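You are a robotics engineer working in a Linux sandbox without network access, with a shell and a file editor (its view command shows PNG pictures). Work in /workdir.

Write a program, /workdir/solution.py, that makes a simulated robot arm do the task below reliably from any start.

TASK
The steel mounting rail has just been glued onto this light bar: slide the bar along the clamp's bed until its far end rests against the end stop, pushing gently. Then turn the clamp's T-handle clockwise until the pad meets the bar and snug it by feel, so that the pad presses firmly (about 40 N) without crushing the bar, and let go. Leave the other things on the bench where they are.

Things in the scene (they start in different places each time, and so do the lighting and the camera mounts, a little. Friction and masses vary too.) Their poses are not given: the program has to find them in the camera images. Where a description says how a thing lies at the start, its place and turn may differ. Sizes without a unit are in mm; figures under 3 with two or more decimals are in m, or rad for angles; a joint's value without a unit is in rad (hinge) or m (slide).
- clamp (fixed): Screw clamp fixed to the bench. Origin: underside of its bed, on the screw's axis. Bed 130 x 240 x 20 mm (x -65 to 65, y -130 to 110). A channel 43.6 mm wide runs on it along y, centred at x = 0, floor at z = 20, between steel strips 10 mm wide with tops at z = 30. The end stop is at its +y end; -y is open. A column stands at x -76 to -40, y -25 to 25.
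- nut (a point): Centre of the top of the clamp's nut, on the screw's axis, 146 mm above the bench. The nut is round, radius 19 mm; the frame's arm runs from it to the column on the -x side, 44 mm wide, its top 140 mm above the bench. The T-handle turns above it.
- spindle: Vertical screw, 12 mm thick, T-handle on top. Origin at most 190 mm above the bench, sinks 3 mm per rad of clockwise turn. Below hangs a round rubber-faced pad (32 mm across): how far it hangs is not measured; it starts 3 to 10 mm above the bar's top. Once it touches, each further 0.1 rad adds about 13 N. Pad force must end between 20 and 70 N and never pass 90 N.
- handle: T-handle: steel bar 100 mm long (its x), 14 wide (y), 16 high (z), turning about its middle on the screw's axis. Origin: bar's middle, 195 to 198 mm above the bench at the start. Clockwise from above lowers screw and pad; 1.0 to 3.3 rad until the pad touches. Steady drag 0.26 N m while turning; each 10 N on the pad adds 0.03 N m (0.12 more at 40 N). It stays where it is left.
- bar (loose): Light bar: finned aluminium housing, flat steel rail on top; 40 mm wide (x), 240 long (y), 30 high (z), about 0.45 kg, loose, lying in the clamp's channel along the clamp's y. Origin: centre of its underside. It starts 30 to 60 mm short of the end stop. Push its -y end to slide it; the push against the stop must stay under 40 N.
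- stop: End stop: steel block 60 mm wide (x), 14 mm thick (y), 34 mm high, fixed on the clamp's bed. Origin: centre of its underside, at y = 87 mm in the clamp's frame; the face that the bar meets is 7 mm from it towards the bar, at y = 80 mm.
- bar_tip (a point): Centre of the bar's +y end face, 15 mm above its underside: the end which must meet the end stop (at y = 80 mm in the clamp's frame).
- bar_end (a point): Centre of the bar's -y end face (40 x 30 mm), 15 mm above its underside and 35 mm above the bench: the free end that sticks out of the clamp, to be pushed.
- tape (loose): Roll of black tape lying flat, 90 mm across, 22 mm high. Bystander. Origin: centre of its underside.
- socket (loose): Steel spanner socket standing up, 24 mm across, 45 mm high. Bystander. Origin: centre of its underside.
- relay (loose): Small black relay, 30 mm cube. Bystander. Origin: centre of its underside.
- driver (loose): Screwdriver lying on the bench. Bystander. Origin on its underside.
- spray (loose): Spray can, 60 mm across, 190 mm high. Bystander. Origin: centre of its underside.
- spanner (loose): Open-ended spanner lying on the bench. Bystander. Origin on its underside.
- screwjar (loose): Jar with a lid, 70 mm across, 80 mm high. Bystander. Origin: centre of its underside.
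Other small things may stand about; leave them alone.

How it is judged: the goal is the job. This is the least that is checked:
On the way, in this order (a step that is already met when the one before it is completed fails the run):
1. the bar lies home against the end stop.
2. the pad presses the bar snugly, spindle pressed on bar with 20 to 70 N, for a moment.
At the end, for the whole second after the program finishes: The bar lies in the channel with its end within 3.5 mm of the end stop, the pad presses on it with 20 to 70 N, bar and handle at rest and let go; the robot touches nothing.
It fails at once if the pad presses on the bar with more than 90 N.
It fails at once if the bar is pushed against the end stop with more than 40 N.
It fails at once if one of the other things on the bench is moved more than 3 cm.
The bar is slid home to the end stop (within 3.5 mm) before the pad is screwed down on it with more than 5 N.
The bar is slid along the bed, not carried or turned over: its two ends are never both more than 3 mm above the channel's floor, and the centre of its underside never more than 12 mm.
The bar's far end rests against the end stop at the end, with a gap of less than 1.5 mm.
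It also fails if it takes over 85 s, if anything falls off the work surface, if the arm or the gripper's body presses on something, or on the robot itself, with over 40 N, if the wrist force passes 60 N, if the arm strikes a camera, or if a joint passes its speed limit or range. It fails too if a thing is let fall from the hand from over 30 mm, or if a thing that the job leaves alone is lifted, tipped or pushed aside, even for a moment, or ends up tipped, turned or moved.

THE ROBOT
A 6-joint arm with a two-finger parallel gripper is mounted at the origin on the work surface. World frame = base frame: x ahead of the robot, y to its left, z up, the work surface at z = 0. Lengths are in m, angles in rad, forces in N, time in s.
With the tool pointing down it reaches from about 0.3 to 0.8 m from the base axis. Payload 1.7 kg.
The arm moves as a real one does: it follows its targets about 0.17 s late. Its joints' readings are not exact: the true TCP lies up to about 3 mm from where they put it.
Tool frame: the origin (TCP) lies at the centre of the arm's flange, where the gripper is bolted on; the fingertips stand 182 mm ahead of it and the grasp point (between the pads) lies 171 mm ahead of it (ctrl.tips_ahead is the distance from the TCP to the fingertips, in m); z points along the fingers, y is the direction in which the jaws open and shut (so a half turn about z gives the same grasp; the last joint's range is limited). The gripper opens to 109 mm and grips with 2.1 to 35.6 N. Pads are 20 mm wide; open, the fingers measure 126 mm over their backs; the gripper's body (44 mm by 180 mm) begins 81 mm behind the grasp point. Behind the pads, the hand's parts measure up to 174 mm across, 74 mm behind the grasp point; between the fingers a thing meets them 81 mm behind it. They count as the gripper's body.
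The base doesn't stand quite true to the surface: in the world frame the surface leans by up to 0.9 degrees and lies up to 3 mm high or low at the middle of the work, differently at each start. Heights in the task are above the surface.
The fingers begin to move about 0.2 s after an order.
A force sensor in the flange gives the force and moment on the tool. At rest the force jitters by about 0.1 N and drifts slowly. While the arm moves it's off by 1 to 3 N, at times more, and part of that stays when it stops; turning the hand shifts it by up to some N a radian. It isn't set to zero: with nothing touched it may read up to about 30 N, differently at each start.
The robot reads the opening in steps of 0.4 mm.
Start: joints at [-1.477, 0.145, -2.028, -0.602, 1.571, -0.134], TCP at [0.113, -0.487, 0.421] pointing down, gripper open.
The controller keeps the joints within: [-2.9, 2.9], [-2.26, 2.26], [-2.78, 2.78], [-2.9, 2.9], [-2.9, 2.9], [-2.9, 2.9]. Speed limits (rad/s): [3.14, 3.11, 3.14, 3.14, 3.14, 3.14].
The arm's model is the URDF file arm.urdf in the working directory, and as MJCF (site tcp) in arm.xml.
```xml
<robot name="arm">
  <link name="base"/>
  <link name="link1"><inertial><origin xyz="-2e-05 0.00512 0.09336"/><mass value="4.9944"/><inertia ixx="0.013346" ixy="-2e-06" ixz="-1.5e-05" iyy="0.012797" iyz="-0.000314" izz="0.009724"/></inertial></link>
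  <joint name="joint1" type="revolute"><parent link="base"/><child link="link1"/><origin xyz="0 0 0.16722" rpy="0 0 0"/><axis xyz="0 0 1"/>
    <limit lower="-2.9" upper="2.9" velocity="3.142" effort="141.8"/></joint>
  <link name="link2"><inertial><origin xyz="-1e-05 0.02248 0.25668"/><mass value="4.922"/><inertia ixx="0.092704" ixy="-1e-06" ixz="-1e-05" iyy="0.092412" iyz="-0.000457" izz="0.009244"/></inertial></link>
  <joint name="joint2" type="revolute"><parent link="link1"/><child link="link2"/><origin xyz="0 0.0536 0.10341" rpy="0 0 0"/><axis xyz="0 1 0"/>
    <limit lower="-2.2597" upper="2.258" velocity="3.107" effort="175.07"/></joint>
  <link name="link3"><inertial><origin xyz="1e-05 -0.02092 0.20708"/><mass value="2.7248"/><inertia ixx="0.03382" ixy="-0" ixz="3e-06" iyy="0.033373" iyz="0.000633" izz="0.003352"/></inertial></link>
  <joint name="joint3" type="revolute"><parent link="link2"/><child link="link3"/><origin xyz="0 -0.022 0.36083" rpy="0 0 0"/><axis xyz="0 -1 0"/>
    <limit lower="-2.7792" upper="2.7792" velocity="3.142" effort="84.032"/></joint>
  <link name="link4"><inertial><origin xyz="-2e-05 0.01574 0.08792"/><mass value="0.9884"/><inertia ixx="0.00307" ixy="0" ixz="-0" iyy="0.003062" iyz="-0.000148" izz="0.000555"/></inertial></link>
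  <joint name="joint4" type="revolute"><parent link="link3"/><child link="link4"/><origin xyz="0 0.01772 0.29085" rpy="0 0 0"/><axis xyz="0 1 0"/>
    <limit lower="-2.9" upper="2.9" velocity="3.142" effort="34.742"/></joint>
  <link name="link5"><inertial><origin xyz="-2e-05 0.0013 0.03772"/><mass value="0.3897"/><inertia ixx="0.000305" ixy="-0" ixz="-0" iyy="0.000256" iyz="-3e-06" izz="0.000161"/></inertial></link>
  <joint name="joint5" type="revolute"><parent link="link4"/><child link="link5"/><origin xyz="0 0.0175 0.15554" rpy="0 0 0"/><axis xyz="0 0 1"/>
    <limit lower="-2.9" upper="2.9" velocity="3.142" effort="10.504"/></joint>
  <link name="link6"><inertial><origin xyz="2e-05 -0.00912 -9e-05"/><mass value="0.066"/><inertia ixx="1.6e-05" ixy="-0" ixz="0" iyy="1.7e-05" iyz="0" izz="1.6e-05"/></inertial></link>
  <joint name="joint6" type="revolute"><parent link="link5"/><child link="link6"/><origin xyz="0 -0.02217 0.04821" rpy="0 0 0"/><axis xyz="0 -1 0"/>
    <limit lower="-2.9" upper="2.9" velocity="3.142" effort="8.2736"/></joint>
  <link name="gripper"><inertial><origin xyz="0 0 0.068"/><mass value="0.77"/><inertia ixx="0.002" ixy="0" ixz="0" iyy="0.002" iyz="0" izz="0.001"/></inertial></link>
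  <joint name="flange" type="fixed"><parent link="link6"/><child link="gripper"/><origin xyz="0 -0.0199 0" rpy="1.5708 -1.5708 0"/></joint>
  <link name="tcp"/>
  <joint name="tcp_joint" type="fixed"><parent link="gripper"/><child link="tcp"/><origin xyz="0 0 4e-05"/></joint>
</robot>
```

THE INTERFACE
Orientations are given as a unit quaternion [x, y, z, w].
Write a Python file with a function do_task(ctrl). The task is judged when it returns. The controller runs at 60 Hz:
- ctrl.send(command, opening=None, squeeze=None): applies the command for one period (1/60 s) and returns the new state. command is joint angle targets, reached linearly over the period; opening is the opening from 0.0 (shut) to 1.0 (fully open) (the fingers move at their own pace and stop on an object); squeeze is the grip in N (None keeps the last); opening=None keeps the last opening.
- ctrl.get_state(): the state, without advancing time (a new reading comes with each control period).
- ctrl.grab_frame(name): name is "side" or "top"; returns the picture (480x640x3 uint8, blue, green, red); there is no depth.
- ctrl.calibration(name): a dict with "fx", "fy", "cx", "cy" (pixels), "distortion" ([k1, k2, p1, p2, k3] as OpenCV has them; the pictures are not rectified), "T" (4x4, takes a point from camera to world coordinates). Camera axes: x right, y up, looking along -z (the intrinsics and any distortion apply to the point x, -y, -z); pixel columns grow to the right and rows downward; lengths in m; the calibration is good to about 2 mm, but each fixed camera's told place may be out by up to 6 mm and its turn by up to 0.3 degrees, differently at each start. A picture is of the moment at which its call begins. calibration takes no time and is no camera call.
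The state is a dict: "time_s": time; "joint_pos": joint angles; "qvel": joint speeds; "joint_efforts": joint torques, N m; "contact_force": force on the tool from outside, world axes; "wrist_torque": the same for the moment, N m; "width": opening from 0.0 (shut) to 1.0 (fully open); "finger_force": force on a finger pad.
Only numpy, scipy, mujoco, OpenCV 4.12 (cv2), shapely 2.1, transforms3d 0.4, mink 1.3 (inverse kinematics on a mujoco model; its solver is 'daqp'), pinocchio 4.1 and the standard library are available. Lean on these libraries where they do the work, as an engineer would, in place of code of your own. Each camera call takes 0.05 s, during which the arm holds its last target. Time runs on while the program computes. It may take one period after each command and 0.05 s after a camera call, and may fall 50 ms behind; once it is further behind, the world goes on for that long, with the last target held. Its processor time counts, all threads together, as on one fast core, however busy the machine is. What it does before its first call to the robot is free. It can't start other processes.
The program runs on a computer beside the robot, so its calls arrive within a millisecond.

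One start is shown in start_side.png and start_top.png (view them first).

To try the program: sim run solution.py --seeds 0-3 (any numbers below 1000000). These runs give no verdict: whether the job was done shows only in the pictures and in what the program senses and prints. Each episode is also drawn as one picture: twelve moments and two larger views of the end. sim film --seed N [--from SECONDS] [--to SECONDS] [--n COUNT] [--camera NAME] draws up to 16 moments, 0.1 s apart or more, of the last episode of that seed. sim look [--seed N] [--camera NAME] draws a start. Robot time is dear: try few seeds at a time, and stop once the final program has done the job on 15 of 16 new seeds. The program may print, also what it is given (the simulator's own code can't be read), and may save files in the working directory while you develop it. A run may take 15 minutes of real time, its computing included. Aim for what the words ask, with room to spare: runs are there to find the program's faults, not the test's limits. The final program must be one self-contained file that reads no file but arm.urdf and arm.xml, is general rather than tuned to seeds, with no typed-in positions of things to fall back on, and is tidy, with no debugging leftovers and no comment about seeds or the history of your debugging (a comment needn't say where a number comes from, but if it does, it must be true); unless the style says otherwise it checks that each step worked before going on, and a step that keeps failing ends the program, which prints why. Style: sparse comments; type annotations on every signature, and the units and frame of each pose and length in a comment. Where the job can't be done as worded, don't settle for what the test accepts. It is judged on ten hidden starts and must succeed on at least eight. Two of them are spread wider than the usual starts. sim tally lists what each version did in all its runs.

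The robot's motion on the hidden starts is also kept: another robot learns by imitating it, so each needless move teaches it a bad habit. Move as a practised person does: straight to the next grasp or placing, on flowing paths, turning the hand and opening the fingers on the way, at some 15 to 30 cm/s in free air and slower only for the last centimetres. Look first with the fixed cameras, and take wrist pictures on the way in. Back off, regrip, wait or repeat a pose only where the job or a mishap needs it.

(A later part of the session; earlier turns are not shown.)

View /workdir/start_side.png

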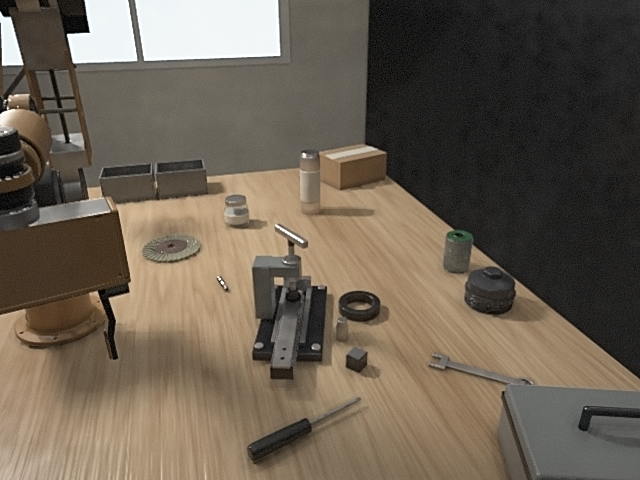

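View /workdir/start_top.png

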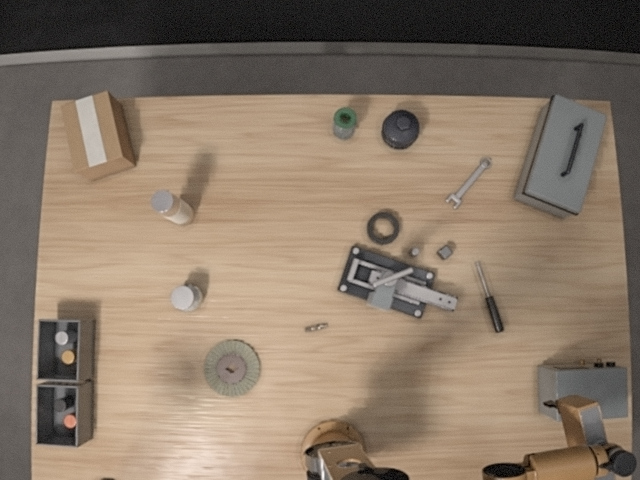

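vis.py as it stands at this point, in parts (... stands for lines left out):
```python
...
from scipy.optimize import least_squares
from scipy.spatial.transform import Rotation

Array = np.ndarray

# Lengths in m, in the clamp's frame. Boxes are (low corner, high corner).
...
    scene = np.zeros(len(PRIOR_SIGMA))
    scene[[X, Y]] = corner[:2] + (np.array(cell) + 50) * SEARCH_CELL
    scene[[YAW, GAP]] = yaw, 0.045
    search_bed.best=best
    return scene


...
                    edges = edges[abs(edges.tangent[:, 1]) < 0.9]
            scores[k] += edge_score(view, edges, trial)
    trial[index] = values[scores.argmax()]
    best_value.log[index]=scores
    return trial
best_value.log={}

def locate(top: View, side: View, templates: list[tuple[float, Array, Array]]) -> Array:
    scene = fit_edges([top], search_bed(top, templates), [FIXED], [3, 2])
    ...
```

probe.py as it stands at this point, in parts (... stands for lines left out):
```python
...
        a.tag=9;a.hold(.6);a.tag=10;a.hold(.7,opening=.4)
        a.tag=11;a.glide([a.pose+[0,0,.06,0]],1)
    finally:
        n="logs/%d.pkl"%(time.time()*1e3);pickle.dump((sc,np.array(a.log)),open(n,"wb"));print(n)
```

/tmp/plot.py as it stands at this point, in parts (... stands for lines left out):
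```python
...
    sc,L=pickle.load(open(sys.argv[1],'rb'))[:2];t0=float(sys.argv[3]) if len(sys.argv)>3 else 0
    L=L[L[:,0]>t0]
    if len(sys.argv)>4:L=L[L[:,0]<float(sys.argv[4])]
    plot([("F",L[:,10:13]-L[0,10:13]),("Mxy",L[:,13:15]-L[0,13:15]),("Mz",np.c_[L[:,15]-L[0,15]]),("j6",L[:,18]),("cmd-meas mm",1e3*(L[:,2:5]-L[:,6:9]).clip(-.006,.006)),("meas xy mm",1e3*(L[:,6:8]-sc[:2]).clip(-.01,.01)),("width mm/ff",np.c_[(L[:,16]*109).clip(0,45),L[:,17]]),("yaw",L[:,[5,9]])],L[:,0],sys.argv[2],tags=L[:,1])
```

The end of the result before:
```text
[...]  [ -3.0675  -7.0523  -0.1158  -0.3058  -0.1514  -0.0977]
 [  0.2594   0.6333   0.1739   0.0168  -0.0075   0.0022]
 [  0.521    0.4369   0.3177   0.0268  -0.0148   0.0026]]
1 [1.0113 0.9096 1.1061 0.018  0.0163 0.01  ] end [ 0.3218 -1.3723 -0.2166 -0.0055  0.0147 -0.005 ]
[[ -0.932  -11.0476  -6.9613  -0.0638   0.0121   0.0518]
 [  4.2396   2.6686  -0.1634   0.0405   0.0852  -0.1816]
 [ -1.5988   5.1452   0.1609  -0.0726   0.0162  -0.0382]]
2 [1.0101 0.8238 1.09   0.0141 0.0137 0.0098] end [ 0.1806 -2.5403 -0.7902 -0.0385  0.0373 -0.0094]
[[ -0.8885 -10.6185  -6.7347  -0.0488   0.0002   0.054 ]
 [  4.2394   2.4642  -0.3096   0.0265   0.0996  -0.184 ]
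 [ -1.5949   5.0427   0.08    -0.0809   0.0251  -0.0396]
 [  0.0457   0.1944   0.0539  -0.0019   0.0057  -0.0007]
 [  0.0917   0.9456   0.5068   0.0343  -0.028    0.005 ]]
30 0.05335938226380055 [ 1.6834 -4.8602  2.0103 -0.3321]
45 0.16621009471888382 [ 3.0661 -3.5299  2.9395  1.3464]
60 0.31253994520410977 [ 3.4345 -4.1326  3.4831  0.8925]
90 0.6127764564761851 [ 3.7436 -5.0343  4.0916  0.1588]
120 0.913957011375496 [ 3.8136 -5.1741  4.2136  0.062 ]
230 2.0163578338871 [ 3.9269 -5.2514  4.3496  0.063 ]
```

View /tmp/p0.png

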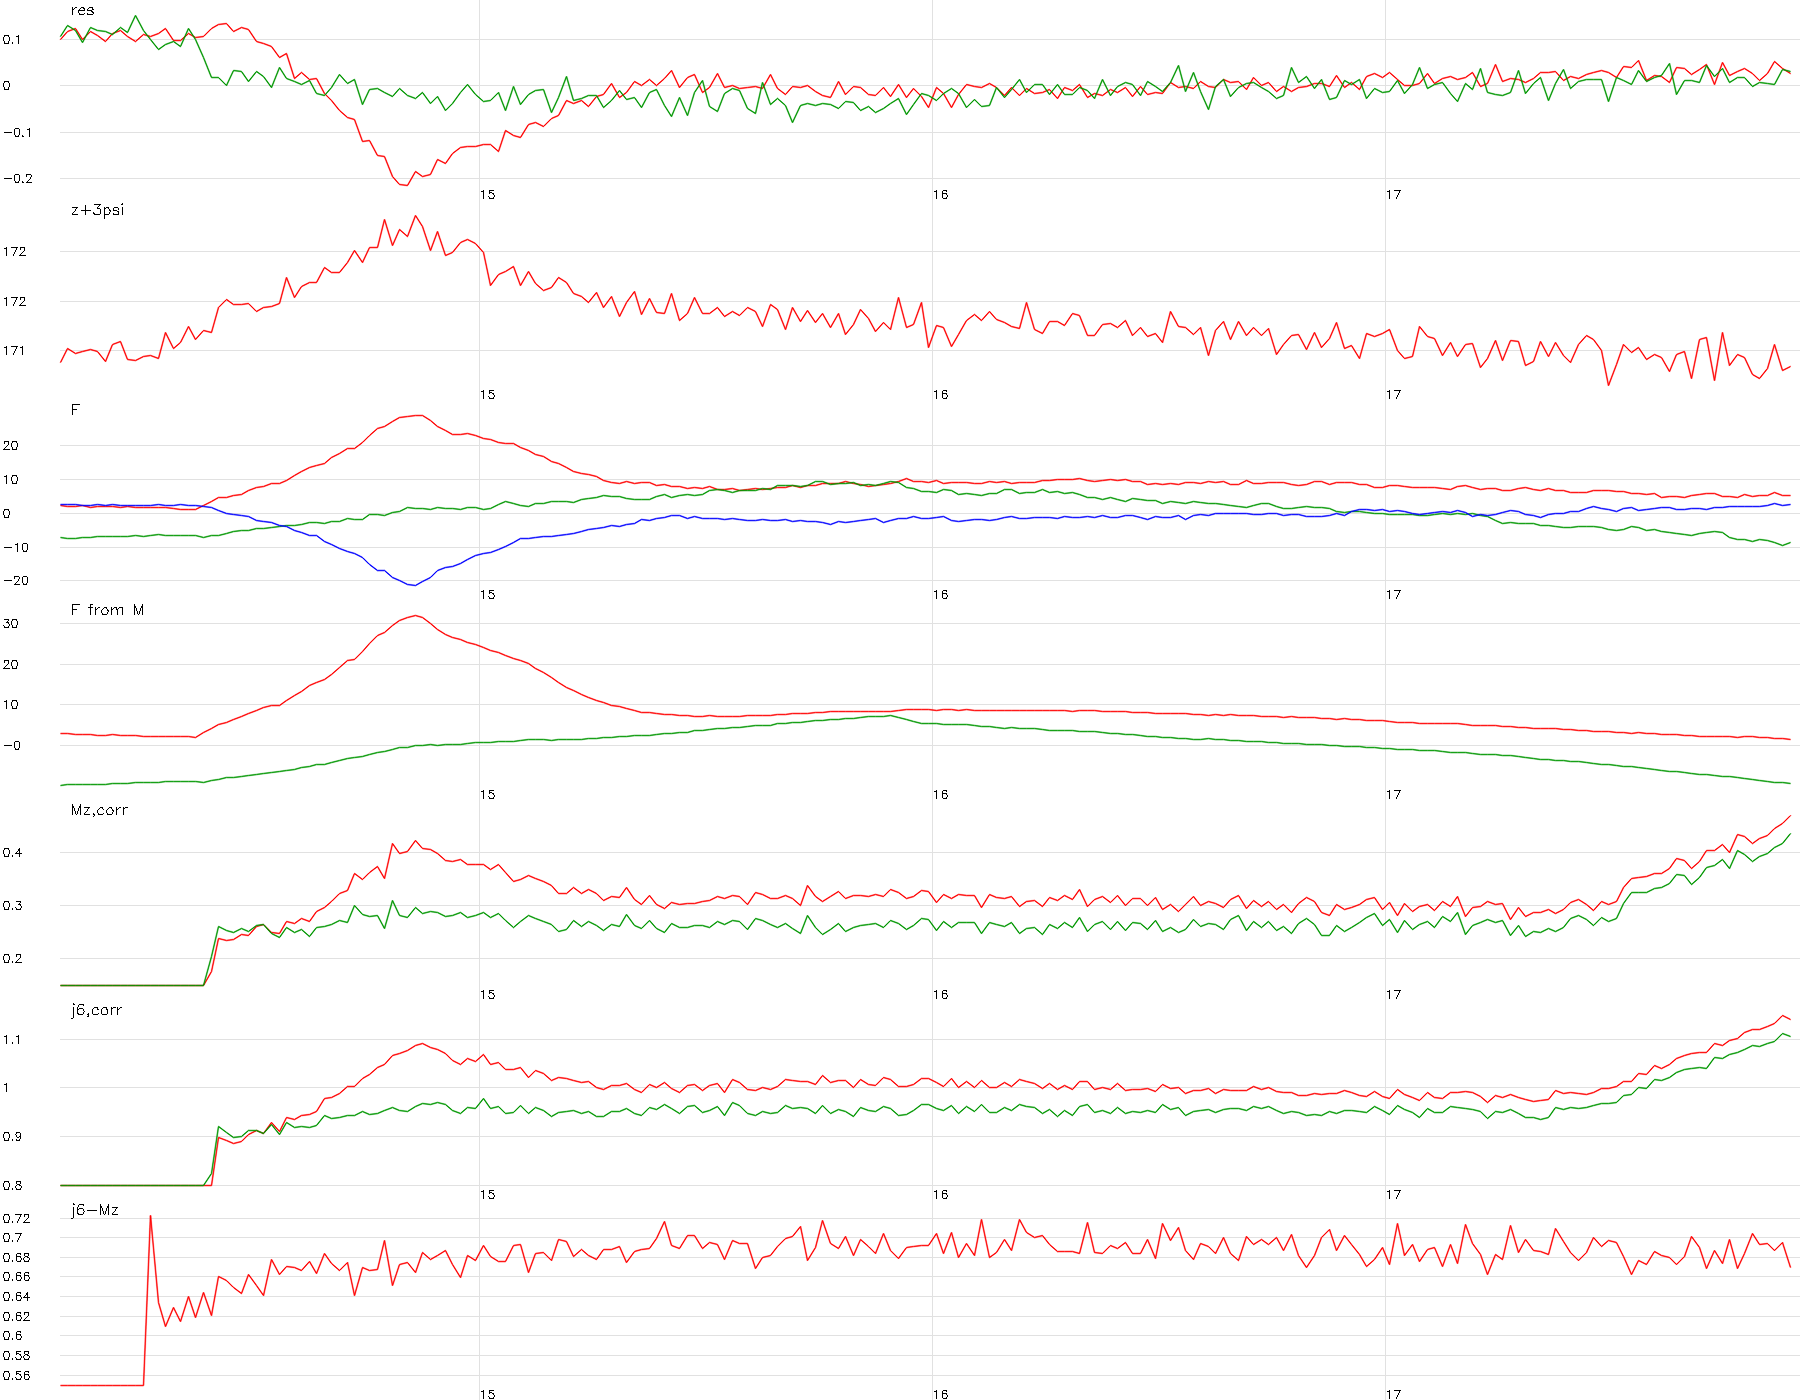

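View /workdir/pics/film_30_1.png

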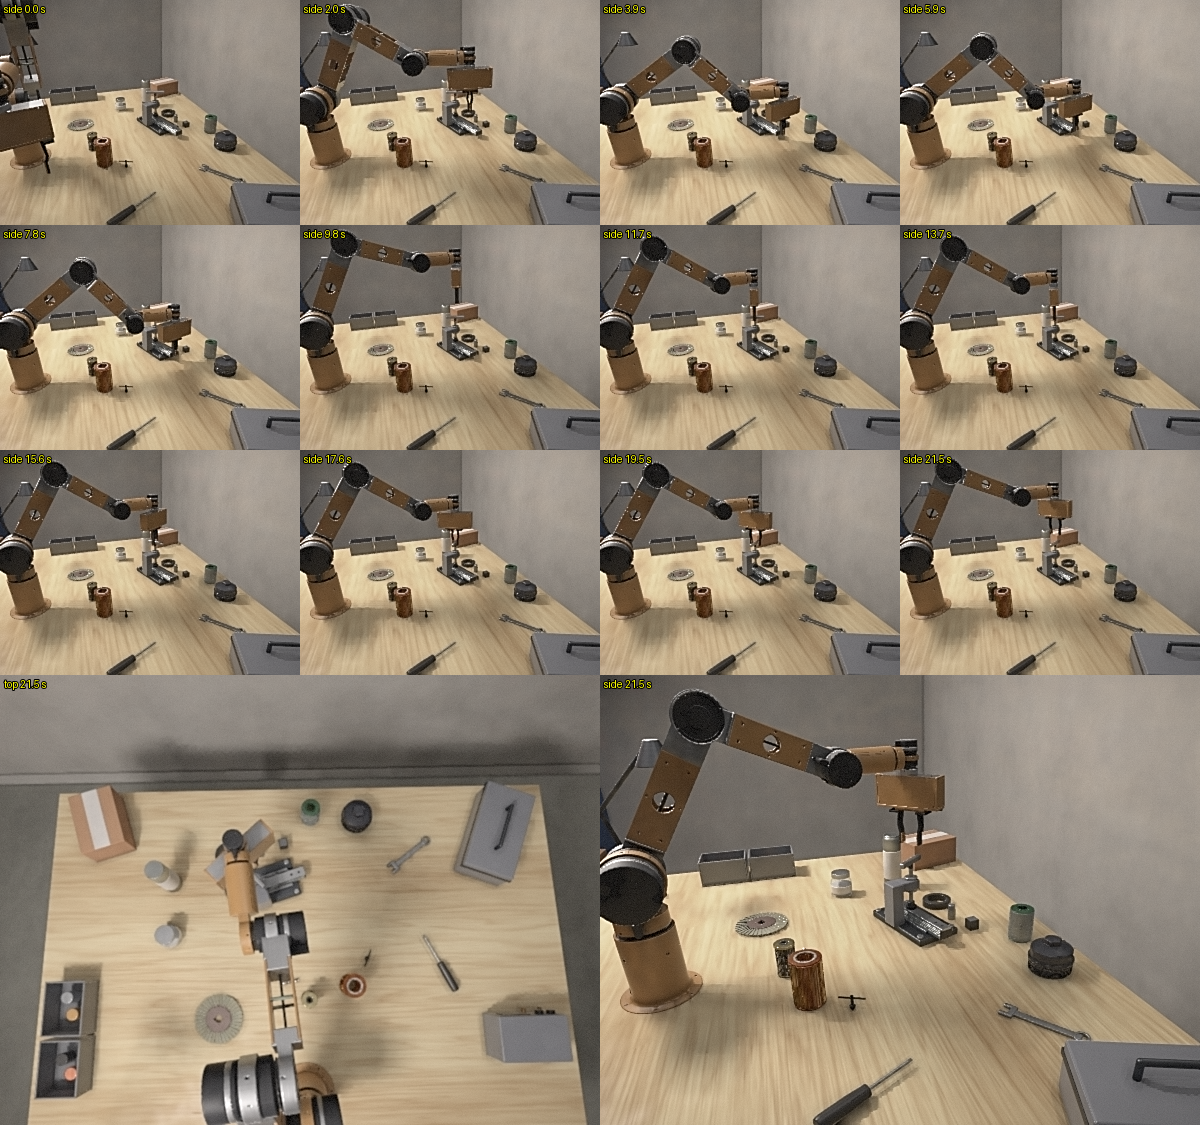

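```bash
cd /workdir; python3 - <<'E'
v=open('vis.py').read()
body=v[v.index("Array = np.ndarray"):]
body=body.replace("    search_bed.best=best\n","").replace("    best_value.log[index]=scores\n","").replace("best_value.log={}\n","\n")
head='''"""Slides the light bar home in the screw clamp, then snugs the clamp's pad on it by feel.

A hand pose is [x, y, z, yaw]: the fingertips' centre (m, world) and the heading of the tool's
x axis (rad, world), with the fingers pointing down.
"""
from __future__ import annotations

from dataclasses import dataclass
from typing import Any

import cv2
import mink
import mujoco
import numpy as np
from scipy.interpolate import BSpline
from scipy.optimize import least_squares
from scipy.spatial.transform import Rotation

'''
open('solution.py','w').write(head+body)
E
cat >> solution.py <<'E'


DT = 1 / 60  # s
TRIES = 3
FULL_OPENING = 0.109  # m
HANDLE_OPENING = 0.048  # m
PAD_HALF_WIDTH = 0.010  # m
GRASP_LEVER = 0.171  # m, flange to grasp point
WRIST_LIMIT = 2.87  # rad, joint 6
TRAVEL_SPEED, TRAVEL_ACCELERATION = 0.30, 0.6  # m/s, m/s^2
YAW_LENGTH = 0.16  # m of path that one rad of the hand's turn counts for
PUSH_HEIGHT = 0.034  # m, fingertips, clamp frame
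PUSH_SPEED, CREEP_SPEED = 0.05, 0.008  # m/s
TOUCH_FORCE, HOME_FORCE = 0.7, 6.0  # N
GRASP_HEIGHT = 0.1825  # m, fingertips, clamp frame
HANDLE_WIDTH = 0.014  # m
LIGHT_GRIP, FIRM_GRIP = 4.0, 35.0  # N
LEAD = 0.003  # m per rad, and so also N m per N on the pad
DRAG = 0.26  # N m
PAD_RATE = 190.0  # N per rad
SNUG_FORCE = 40.0  # N
TURN_SPEED, TURN_ACCELERATION = 0.75, 1.2  # rad/s, rad/s^2


class Arm:
    """The arm with its fingers pointing down, and its force sensor."""

    def __init__(self, ctrl: Any, model: mujoco.MjModel) -> None:
        self.ctrl = ctrl
        self.state = ctrl.get_state()
        self.target = mink.Configuration(model, np.array(self.state["joint_pos"]))
        self.reading = mink.Configuration(model)
        self.task = mink.FrameTask("tcp", "site", position_cost=1.0, orientation_cost=1.0)
        self.pose = self.measured()  # the commanded hand pose
        self.free_readings: list[Array] = []
        self.bias = np.zeros((3, 4))

    def measured(self) -> Array:
        """The hand pose that the joints report."""
        q = np.array(self.state["joint_pos"])
        self.reading.update(q)
        tcp = self.reading.get_transform_frame_to_world("tcp", "site").as_matrix()
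        return np.r_[tcp[:3, 3] + self.ctrl.tips_ahead * tcp[:3, 2], q[0] - q[5]]

    def width(self) -> float:
        """The jaws' opening (m)."""
        return self.state["width"] * FULL_OPENING

    def solve(self, joints: mink.Configuration, pose: Array, rounds: int) -> Array:
        rotation = mink.SO3.from_matrix(rot_z(pose[3]) * [1, -1, -1])
        flange = pose[:3] + [0, 0, self.ctrl.tips_ahead]
        self.task.set_target(mink.SE3.from_rotation_and_translation(rotation, flange))
        for _ in range(rounds):
            joints.integrate_inplace(mink.solve_ik(joints, [self.task], 1.0, "daqp", damping=1e-6), 1.0)
        return joints.q

    def grasp_yaw(self, place: Array, heading: float) -> float:
        """The yaw (rad, world) along heading that leaves the most clockwise turn at place (m, world)."""
        joints = mink.Configuration(self.target.model, self.target.q)
        for share in np.linspace(0, 1, 8)[1:]:
            base = self.solve(joints, self.pose + share * np.r_[place - self.pose[:3], 0], 3)[0]
        return base + WRIST_LIMIT - (base - heading + WRIST_LIMIT) % np.pi

    def step(self, pose: Array, width: float | None = None, squeeze: float | None = None) -> None:
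        """One period towards a hand pose; width in m, squeeze in N."""
        self.pose = pose
        opening = None if width is None else width / FULL_OPENING
        self.state = self.ctrl.send(self.solve(self.target, pose, 2), opening, squeeze)

    def raw_load(self) -> Array:
        # The moments tell a sideways force on the pads with far less noise than the force channels.
        mx, my, mz = self.state["wrist_torque"]
        return np.array([-my / GRASP_LEVER, mx / GRASP_LEVER, self.state["contact_force"][2], mz])

    def load(self) -> Array:
        """Force on the pads (N, world) and moment about the vertical (N m), less the sensor's bias."""
        yaw = self.measured()[3]
        return self.raw_load() - np.array([1, np.cos(yaw), np.sin(yaw)]) @ self.bias

    def learn_bias(self) -> None:
        """The bias is a sinusoid in the hand's yaw, except for the vertical force's."""
        table = np.array(self.free_readings)
        yaw, loads = table[:, 0], table[:, 1:]
        basis = np.c_[np.ones(len(yaw)), np.cos(yaw), np.sin(yaw)]
        self.bias = np.linalg.solve(basis.T @ basis + np.diag([0, 0.02, 0.02]), basis.T @ loads)
        self.bias[:, 2] = loads[-40:, 2].mean(), 0, 0

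    def sweep(self, corners: list[Array], width: float, end_speed: float = 0.0) -> None:
        """Moves through free air, rounding the corners (hand poses) on the way to the last one.
        The jaws go to width (m) once the hand is clear of where it began."""
        controls = np.array([self.pose, *corners])
        degree = min(2, len(corners))
        knots = np.r_[[0] * degree, np.linspace(0, 1, len(controls) - degree + 1), [1] * degree]
        path = BSpline(knots, controls, degree)(np.linspace(0, 1, 300))
        strides = np.diff(path, axis=0) * [1, 1, 1, YAW_LENGTH]
        lengths = np.linalg.norm(strides, axis=1) + 1e-9
        arc = np.r_[0, np.cumsum(lengths)]
        bend = np.linalg.norm(np.diff(strides / lengths[:, None], axis=0), axis=1) / lengths[1:]
        caps = np.r_[0, np.minimum(TRAVEL_SPEED ** 2, TRAVEL_ACCELERATION / (bend + 1e-9)), end_speed ** 2]
        speed = np.sqrt(np.min(caps + 2 * TRAVEL_ACCELERATION * abs(arc[:, None] - arc), axis=1))
        times = np.r_[0, np.cumsum(2 * lengths / (speed[1:] + speed[:-1]))]
        ticks = np.linspace(0, times[-1], int(times[-1] / DT) + 2)[1:]

        start, recent = self.measured(), [np.array(self.state["contact_force"])]
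        for pose in np.column_stack([np.interp(ticks, times, column) for column in path.T]):
            clear = np.linalg.norm(self.measured()[:3] - start[:3]) > 0.02
            self.step(pose, width if clear else None)
            if clear:
                self.free_readings.append(np.r_[self.measured()[3], self.raw_load()])
            recent.append(np.array(self.state["contact_force"]))
            if clear and np.linalg.norm(recent[-1] - np.median(recent[-20:], axis=0)) > 25:
                self.step(self.measured())
                raise StepFailed("the hand ran into something")
        self.learn_bias()


def hand_pose(scene: Array, y: float, z: float, yaw: float) -> Array:
    """The hand pose at y, z (m, clamp frame) over the channel's middle; yaw in rad, world."""
    return np.r_[scene[:3] + clamp_rotation(scene) @ [0, y, z], yaw]


def look(ctrl: Any, name: str) -> View:
    return View(name, ctrl.grab_frame(name), ctrl.calibration(name))


def find_clamp(ctrl: Any, templates: list[tuple[float, Array, Array]]) -> Array:
    for _ in range(TRIES):
        top, side = look(ctrl, "top"), look(ctrl, "side")
        scene = locate(top, side, templates)
        if edge_score(top, model_edges(top, scene), scene) > 0.25:
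            return scene
    raise StepFailed("the clamp was not found in the pictures")


def push_bar_home(arm: Arm, scene: Array, yaw: float) -> float:
    """Pushes with the shut fingers' sides, the hand at yaw (rad, world). Returns how far (m, along
    the clamp's y) the stop was felt beyond where the cameras put it."""
    ahead = np.r_[clamp_rotation(scene)[:, 1], 0]
    home = BAR_AT_HOME[0][1] - PAD_HALF_WIDTH  # m, fingertips' y in the clamp's frame
    bar = home - scene[GAP]

    def along(pose: Array) -> float:
        return float(ahead[:3] @ (pose[:3] - scene[:3]))

    arm.sweep([hand_pose(scene, bar - 0.040, 0.21, yaw), hand_pose(scene, bar - 0.040, PUSH_HEIGHT, yaw),
               hand_pose(scene, bar - 0.018, PUSH_HEIGHT, yaw)], 0.0, PUSH_SPEED)
    zero = np.mean(arm.free_readings[-8:], axis=0)[1:]
    touched = None
    for _ in range(TRIES):
        force = 0.0
        while force < HOME_FORCE:
            if along(arm.pose) > home + 0.020:
                raise StepFailed("the end stop was not felt")
            # Where the fingers meet the bar tells where the stop is better than the cameras do.
            creep_from = home - 0.012 if touched is None else min(touched + scene[GAP] - 0.004, home + 0.004)
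            speed = np.clip(4 * (creep_from - along(arm.pose)), CREEP_SPEED, PUSH_SPEED)
            arm.step(arm.pose + ahead * speed * DT)
            force = (zero - arm.raw_load()) @ ahead
            if touched is None and force > TOUCH_FORCE:
                touched = along(arm.measured())
        stopped = along(arm.measured())
        if stopped - touched > scene[GAP] - 0.005 and stopped > home - 0.018:
            return stopped - home
        for _ in range(30):
            arm.step(arm.pose - ahead * 2 * CREEP_SPEED * DT)
    raise StepFailed("the bar sticks short of the end stop")


def close_on_handle(arm: Arm) -> bool:
    """Shuts the jaws lightly, centres the hand on the finger that touches first, then grips."""
    across = np.r_[rot_z(arm.pose[3])[:, 1], 0]
    goal, squeeze = arm.pose, LIGHT_GRIP
    for _ in range(int(2.5 / DT)):
        slack = arm.width() - HANDLE_WIDTH
        if slack < -0.003:
            return False
        if arm.state["finger_force"] > 1.0:
            side = arm.load() @ across
            shift = (arm.measured() - arm.pose) @ across + np.sign(side) * max(slack, 0) / 2
            goal = arm.pose + shift * across
            if slack < 0.003:
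                squeeze = min(FIRM_GRIP, squeeze + 80 * DT)
        arm.step(arm.pose + 0.25 * (goal - arm.pose), 0.0, squeeze)
        if squeeze == FIRM_GRIP and slack < 0.0012:
            return True
    return False


def let_go(arm: Arm) -> None:
    for _ in range(int(1.5 / DT)):
        arm.step(arm.pose, HANDLE_OPENING)
        if arm.width() > HANDLE_WIDTH + 0.012 and arm.state["finger_force"] < 0.5:
            return
    raise StepFailed("the jaws did not let go of the handle")


def come_down_again(arm: Arm, grasp: Array) -> None:
    """Lets go, lifts over the handle and comes down at the hand pose grasp."""
    let_go(arm)
    lift = np.array([0, 0, 0.045, 0])
    arm.sweep([arm.pose + lift, grasp + lift, grasp], HANDLE_OPENING)


def grip_handle(arm: Arm) -> None:
    for attempt in range(TRIES):
        if attempt:
            come_down_again(arm, arm.pose - [0, 0, 0.004, 0])
        if close_on_handle(arm):
            return
    raise StepFailed("the handle could not be gripped")


class Screw:
    """Turns the handle, reading the pad's force from the torque on top of the steady drag."""

    def __init__(self, arm: Arm) -> None:
        self.arm = arm
        self.turns: list[float] = []  # rad, clockwise since the start
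        self.torques: list[float] = []  # N m
        self.axis = np.zeros(2)  # m, world

    def pad_force(self) -> float:
        turns, torques = np.array(self.turns), np.array(self.torques)
        early = torques[(turns > 0.3) & (turns < 0.9)]
        drag = np.median(early) if len(early) > 15 else DRAG
        lately = torques[(turns > max(0.3, turns[-1] - 1.0)) & (turns < turns[-1] - 0.45)]
        if len(lately) > 15:
            drag = np.clip(np.median(lately), drag - 0.05, drag + 0.05)
        return max(0.0, (torques[-5:].mean() - drag) / LEAD)

    def stroke(self) -> bool:
        """Turns until the pad is snug (True) or the wrist is at the end of its range (False)."""
        arm = self.arm
        before = self.turns[-1] if self.turns else 0.0
        first_yaw, speed = arm.measured()[3], 0.0
        track = []
        for _ in range(int(15 / DT)):
            # The gripped handle carries the hand on a small helix, which the hand learns and follows.
            x, y, z, yaw = arm.measured()
            track.append((x + 1j * y, np.exp(1j * yaw), z - LEAD * yaw))
            places, headings, heights = np.array(track[-120:]).T
            spread = headings - headings.mean()
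            offset = np.mean(places * spread.conj()) / (np.mean(abs(spread) ** 2) + 0.001)
            axis = places.mean() - offset * headings.mean()
            self.axis = np.array([axis.real, axis.imag])

            fx, fy, fz, mz = arm.load()
            if np.linalg.norm([fx, fy, fz]) > 45:
                raise StepFailed("the handle binds")
            lever = offset * headings[-1]
            self.torques.append(mz + lever.real * fy - lever.imag * fx + LEAD * fz)
            self.turns.append(before + first_yaw - yaw)
            if self.turns[-1] > 4.1:
                raise StepFailed("the pad never met the bar")

            # The target never leads by more than the turn that would make the pad snug.
            force = self.pad_force()
            lead = before + first_yaw - arm.pose[3] - np.mean(self.turns[-5:])
            to_snug = (SNUG_FORCE - force) / PAD_RATE - lead
            to_limit = WRIST_LIMIT - arm.target.q[5]
            if force > SNUG_FORCE - 3:
                return True
            if to_limit < 0.01 and lead < 0.015:
                return force > SNUG_FORCE - 8
            wanted = np.clip(min(12 * to_snug, 5 * to_limit), 0, TURN_SPEED)
            speed = min(wanted, speed + TURN_ACCELERATION * DT)
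            yaw = arm.pose[3] - speed * DT
            place = axis + offset * np.exp(1j * yaw)
            goal = np.array([place.real, place.imag, heights[-30:].real.mean() + LEAD * yaw])
            arm.step(np.r_[arm.pose[:3] + 0.3 * (goal - arm.pose[:3]), yaw])
        raise StepFailed("the handle does not turn")


def snug_pad(arm: Arm) -> None:
    screw = Screw(arm)
    grip_handle(arm)
    while not screw.stroke():
        z, yaw = arm.measured()[2:]
        come_down_again(arm, np.r_[screw.axis, z, yaw + np.pi])
        grip_handle(arm)
    if screw.turns[-1] < 0.9:
        raise StepFailed("the handle went tight before the pad could have met the bar")
    print(f"Pad snug at about {screw.pad_force():.0f} N after {screw.turns[-1]:.2f} rad.")


def withdraw(arm: Arm) -> None:
    let_go(arm)
    arm.sweep([arm.pose + [0, 0, 0.06, 0]], HANDLE_OPENING)
    for _ in range(12):
        arm.step(arm.pose)


def clamp_bar(ctrl: Any) -> None:
    model, templates = mujoco.MjModel.from_xml_path("arm.xml"), bed_templates()
    scene = find_clamp(ctrl, templates)
    arm = Arm(ctrl, model)
    grasp_yaw = arm.grasp_yaw(hand_pose(scene, 0, GRASP_HEIGHT, 0)[:3], scene[YAW] + scene[ANGLE])
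    push_yaw = min(scene[YAW] + np.pi * np.arange(-1.5, 2),
                   key=lambda yaw: abs(yaw - arm.pose[3]) + 1.1 * abs(yaw - grasp_yaw))

    scene[:3] += push_bar_home(arm, scene, push_yaw) * clamp_rotation(scene)[:, 1]
    behind = BAR_AT_HOME[0][1] - PAD_HALF_WIDTH - 0.015  # m, clamp frame
    arm.sweep([hand_pose(scene, behind, PUSH_HEIGHT, push_yaw), hand_pose(scene, behind, 0.26, grasp_yaw),
               hand_pose(scene, 0, 0.26, grasp_yaw), hand_pose(scene, 0, GRASP_HEIGHT, grasp_yaw)],
              HANDLE_OPENING)
    try:
        snug_pad(arm)
    finally:
        withdraw(arm)


def do_task(ctrl: Any) -> None:
    try:
        clamp_bar(ctrl)
    except StepFailed as reason:
        print(f"Stopped: {reason}.")
E
cat > hook.py <<'E'


import pickle as _pk, time as _tm, sys as _sys
_LOG=[];_INFO={};_TAGS={"sweep":0,"push_bar_home":1,"close_on_handle":2,"stroke":3,"let_go":4}
_step=Arm.step
def _s(self,pose,width=None,squeeze=None):
    _step(self,pose,width,squeeze);st=self.state;fr=_sys._getframe(1);n=fr.f_code.co_name;l=fr.f_locals
    ex=[l["self"].torques[-1],l["force"],l["offset"].real,l["offset"].imag,l["self"].turns[-1]] if n=="stroke" else [0]*5
    if n=="push_bar_home": _INFO["touch"]=(l["touched"],l["home"],l["scene"][GAP]);_INFO["scene"]=l["scene"].copy()
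    if n=="stroke": _INFO["screw"]=l["self"]
    _LOG.append(np.r_[st["time_s"],_TAGS.get(n,5),self.pose,self.measured(),st["contact_force"],st["wrist_torque"],st["width"],st["finger_force"],st["joint_efforts"][5],st["joint_pos"][5],self.load(),ex])
Arm.step=_s
_push=push_bar_home
def push_bar_home(a,s,y):
    r=_push(a,s,y);t,h,g=_INFO["touch"];print("stop offset %.1f  slide-gap %.1f gap %.1f"%(r*1e3,(r+h-t-g)*1e3,g*1e3));return r
_w=withdraw
def withdraw(arm):
    if LOOSEN:
        for _ in range(30): arm.step(arm.pose)
        for i in range(150):
            arm.step(arm.pose+np.array([0,0,LEAD,1])*min(.25,i*DT)*DT)
    _w(arm)
_do=do_task
def do_task(ctrl):
    try: _do(ctrl)
    finally:
        n="logs/%d.pkl"%(_tm.time()*1e6);_pk.dump((_INFO.get("scene"),np.array(_LOG)),open(n,"wb"));print(n)
E
cat > /tmp/pl2.py <<'E'
import sys,pickle,numpy as np;sys.path.insert(0,'/tmp')
from plot import plot
sc,L=pickle.load(open(sys.argv[1],'rb'));v=np.r_[0,np.linalg.norm(np.diff(L[:,6:9],axis=0),axis=1)*60];w=np.r_[0,np.diff(L[:,9])*60]
i=np.argmax(L[:,1]==1);L[:i,20:24]=0
plot([("speed",v),("yaw rate",w),("load",L[:,20:23]),("Mz, tau",L[:,[23,24]]),("pad",L[:,25]),("cmd-meas mm",1e3*(L[:,2:5]-L[:,6:9]).clip(-.005,.005)),("offset",L[:,26:28]*1e3),("width mm/ff",np.c_[(L[:,16]*109).clip(0,50),L[:,17]])],L[:,0],sys.argv[2],tags=L[:,1])
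E
cat > dev.sh <<'E'
(cat solution.py hook.py; echo "LOOSEN=${2:-0}") > probe.py
sim run probe.py --seeds $1 | tee /tmp/o.txt | grep -v -e drawn -e printed -e logs/
python3 - <<'P'
import re,os
for l in open('/tmp/o.txt'):
    m=re.match(r'seed (\d+):',l)
    if m: s=m.group(1)
    m=re.search(r'logs/\d+.pkl',l)
    if m: os.rename(m.group(0),f'logs/s{s}.pkl'); os.system(f'python3 /tmp/pl2.py logs/s{s}.pkl /tmp/s{s}.png')
P
E
bash dev.sh 0-1 1
```

View /tmp/s0.png

View /tmp/s1.png

```text
seed 0: ran (17.86 s, 0.34 s of it while the program computed)
  peaks (forces smoothed over 0.04 s; joint_speed as a share of its limit): {'wrist_N': 24.52, 'joint_speed': 0.41}
    stop offset -7.7  slide-gap -3.2 gap 35.3
    Pad snug at about 38 N after 2.47 rad.
seed 1: ran (18.61 s, 0.31 s of it while the program computed)
  peaks (forces smoothed over 0.04 s; joint_speed as a share of its limit): {'wrist_N': 42.81, 'joint_speed': 0.33}
    stop offset -5.4  slide-gap -0.5 gap 47.2
    Pad snug at about 37 N after 1.94 rad.
2 run
```

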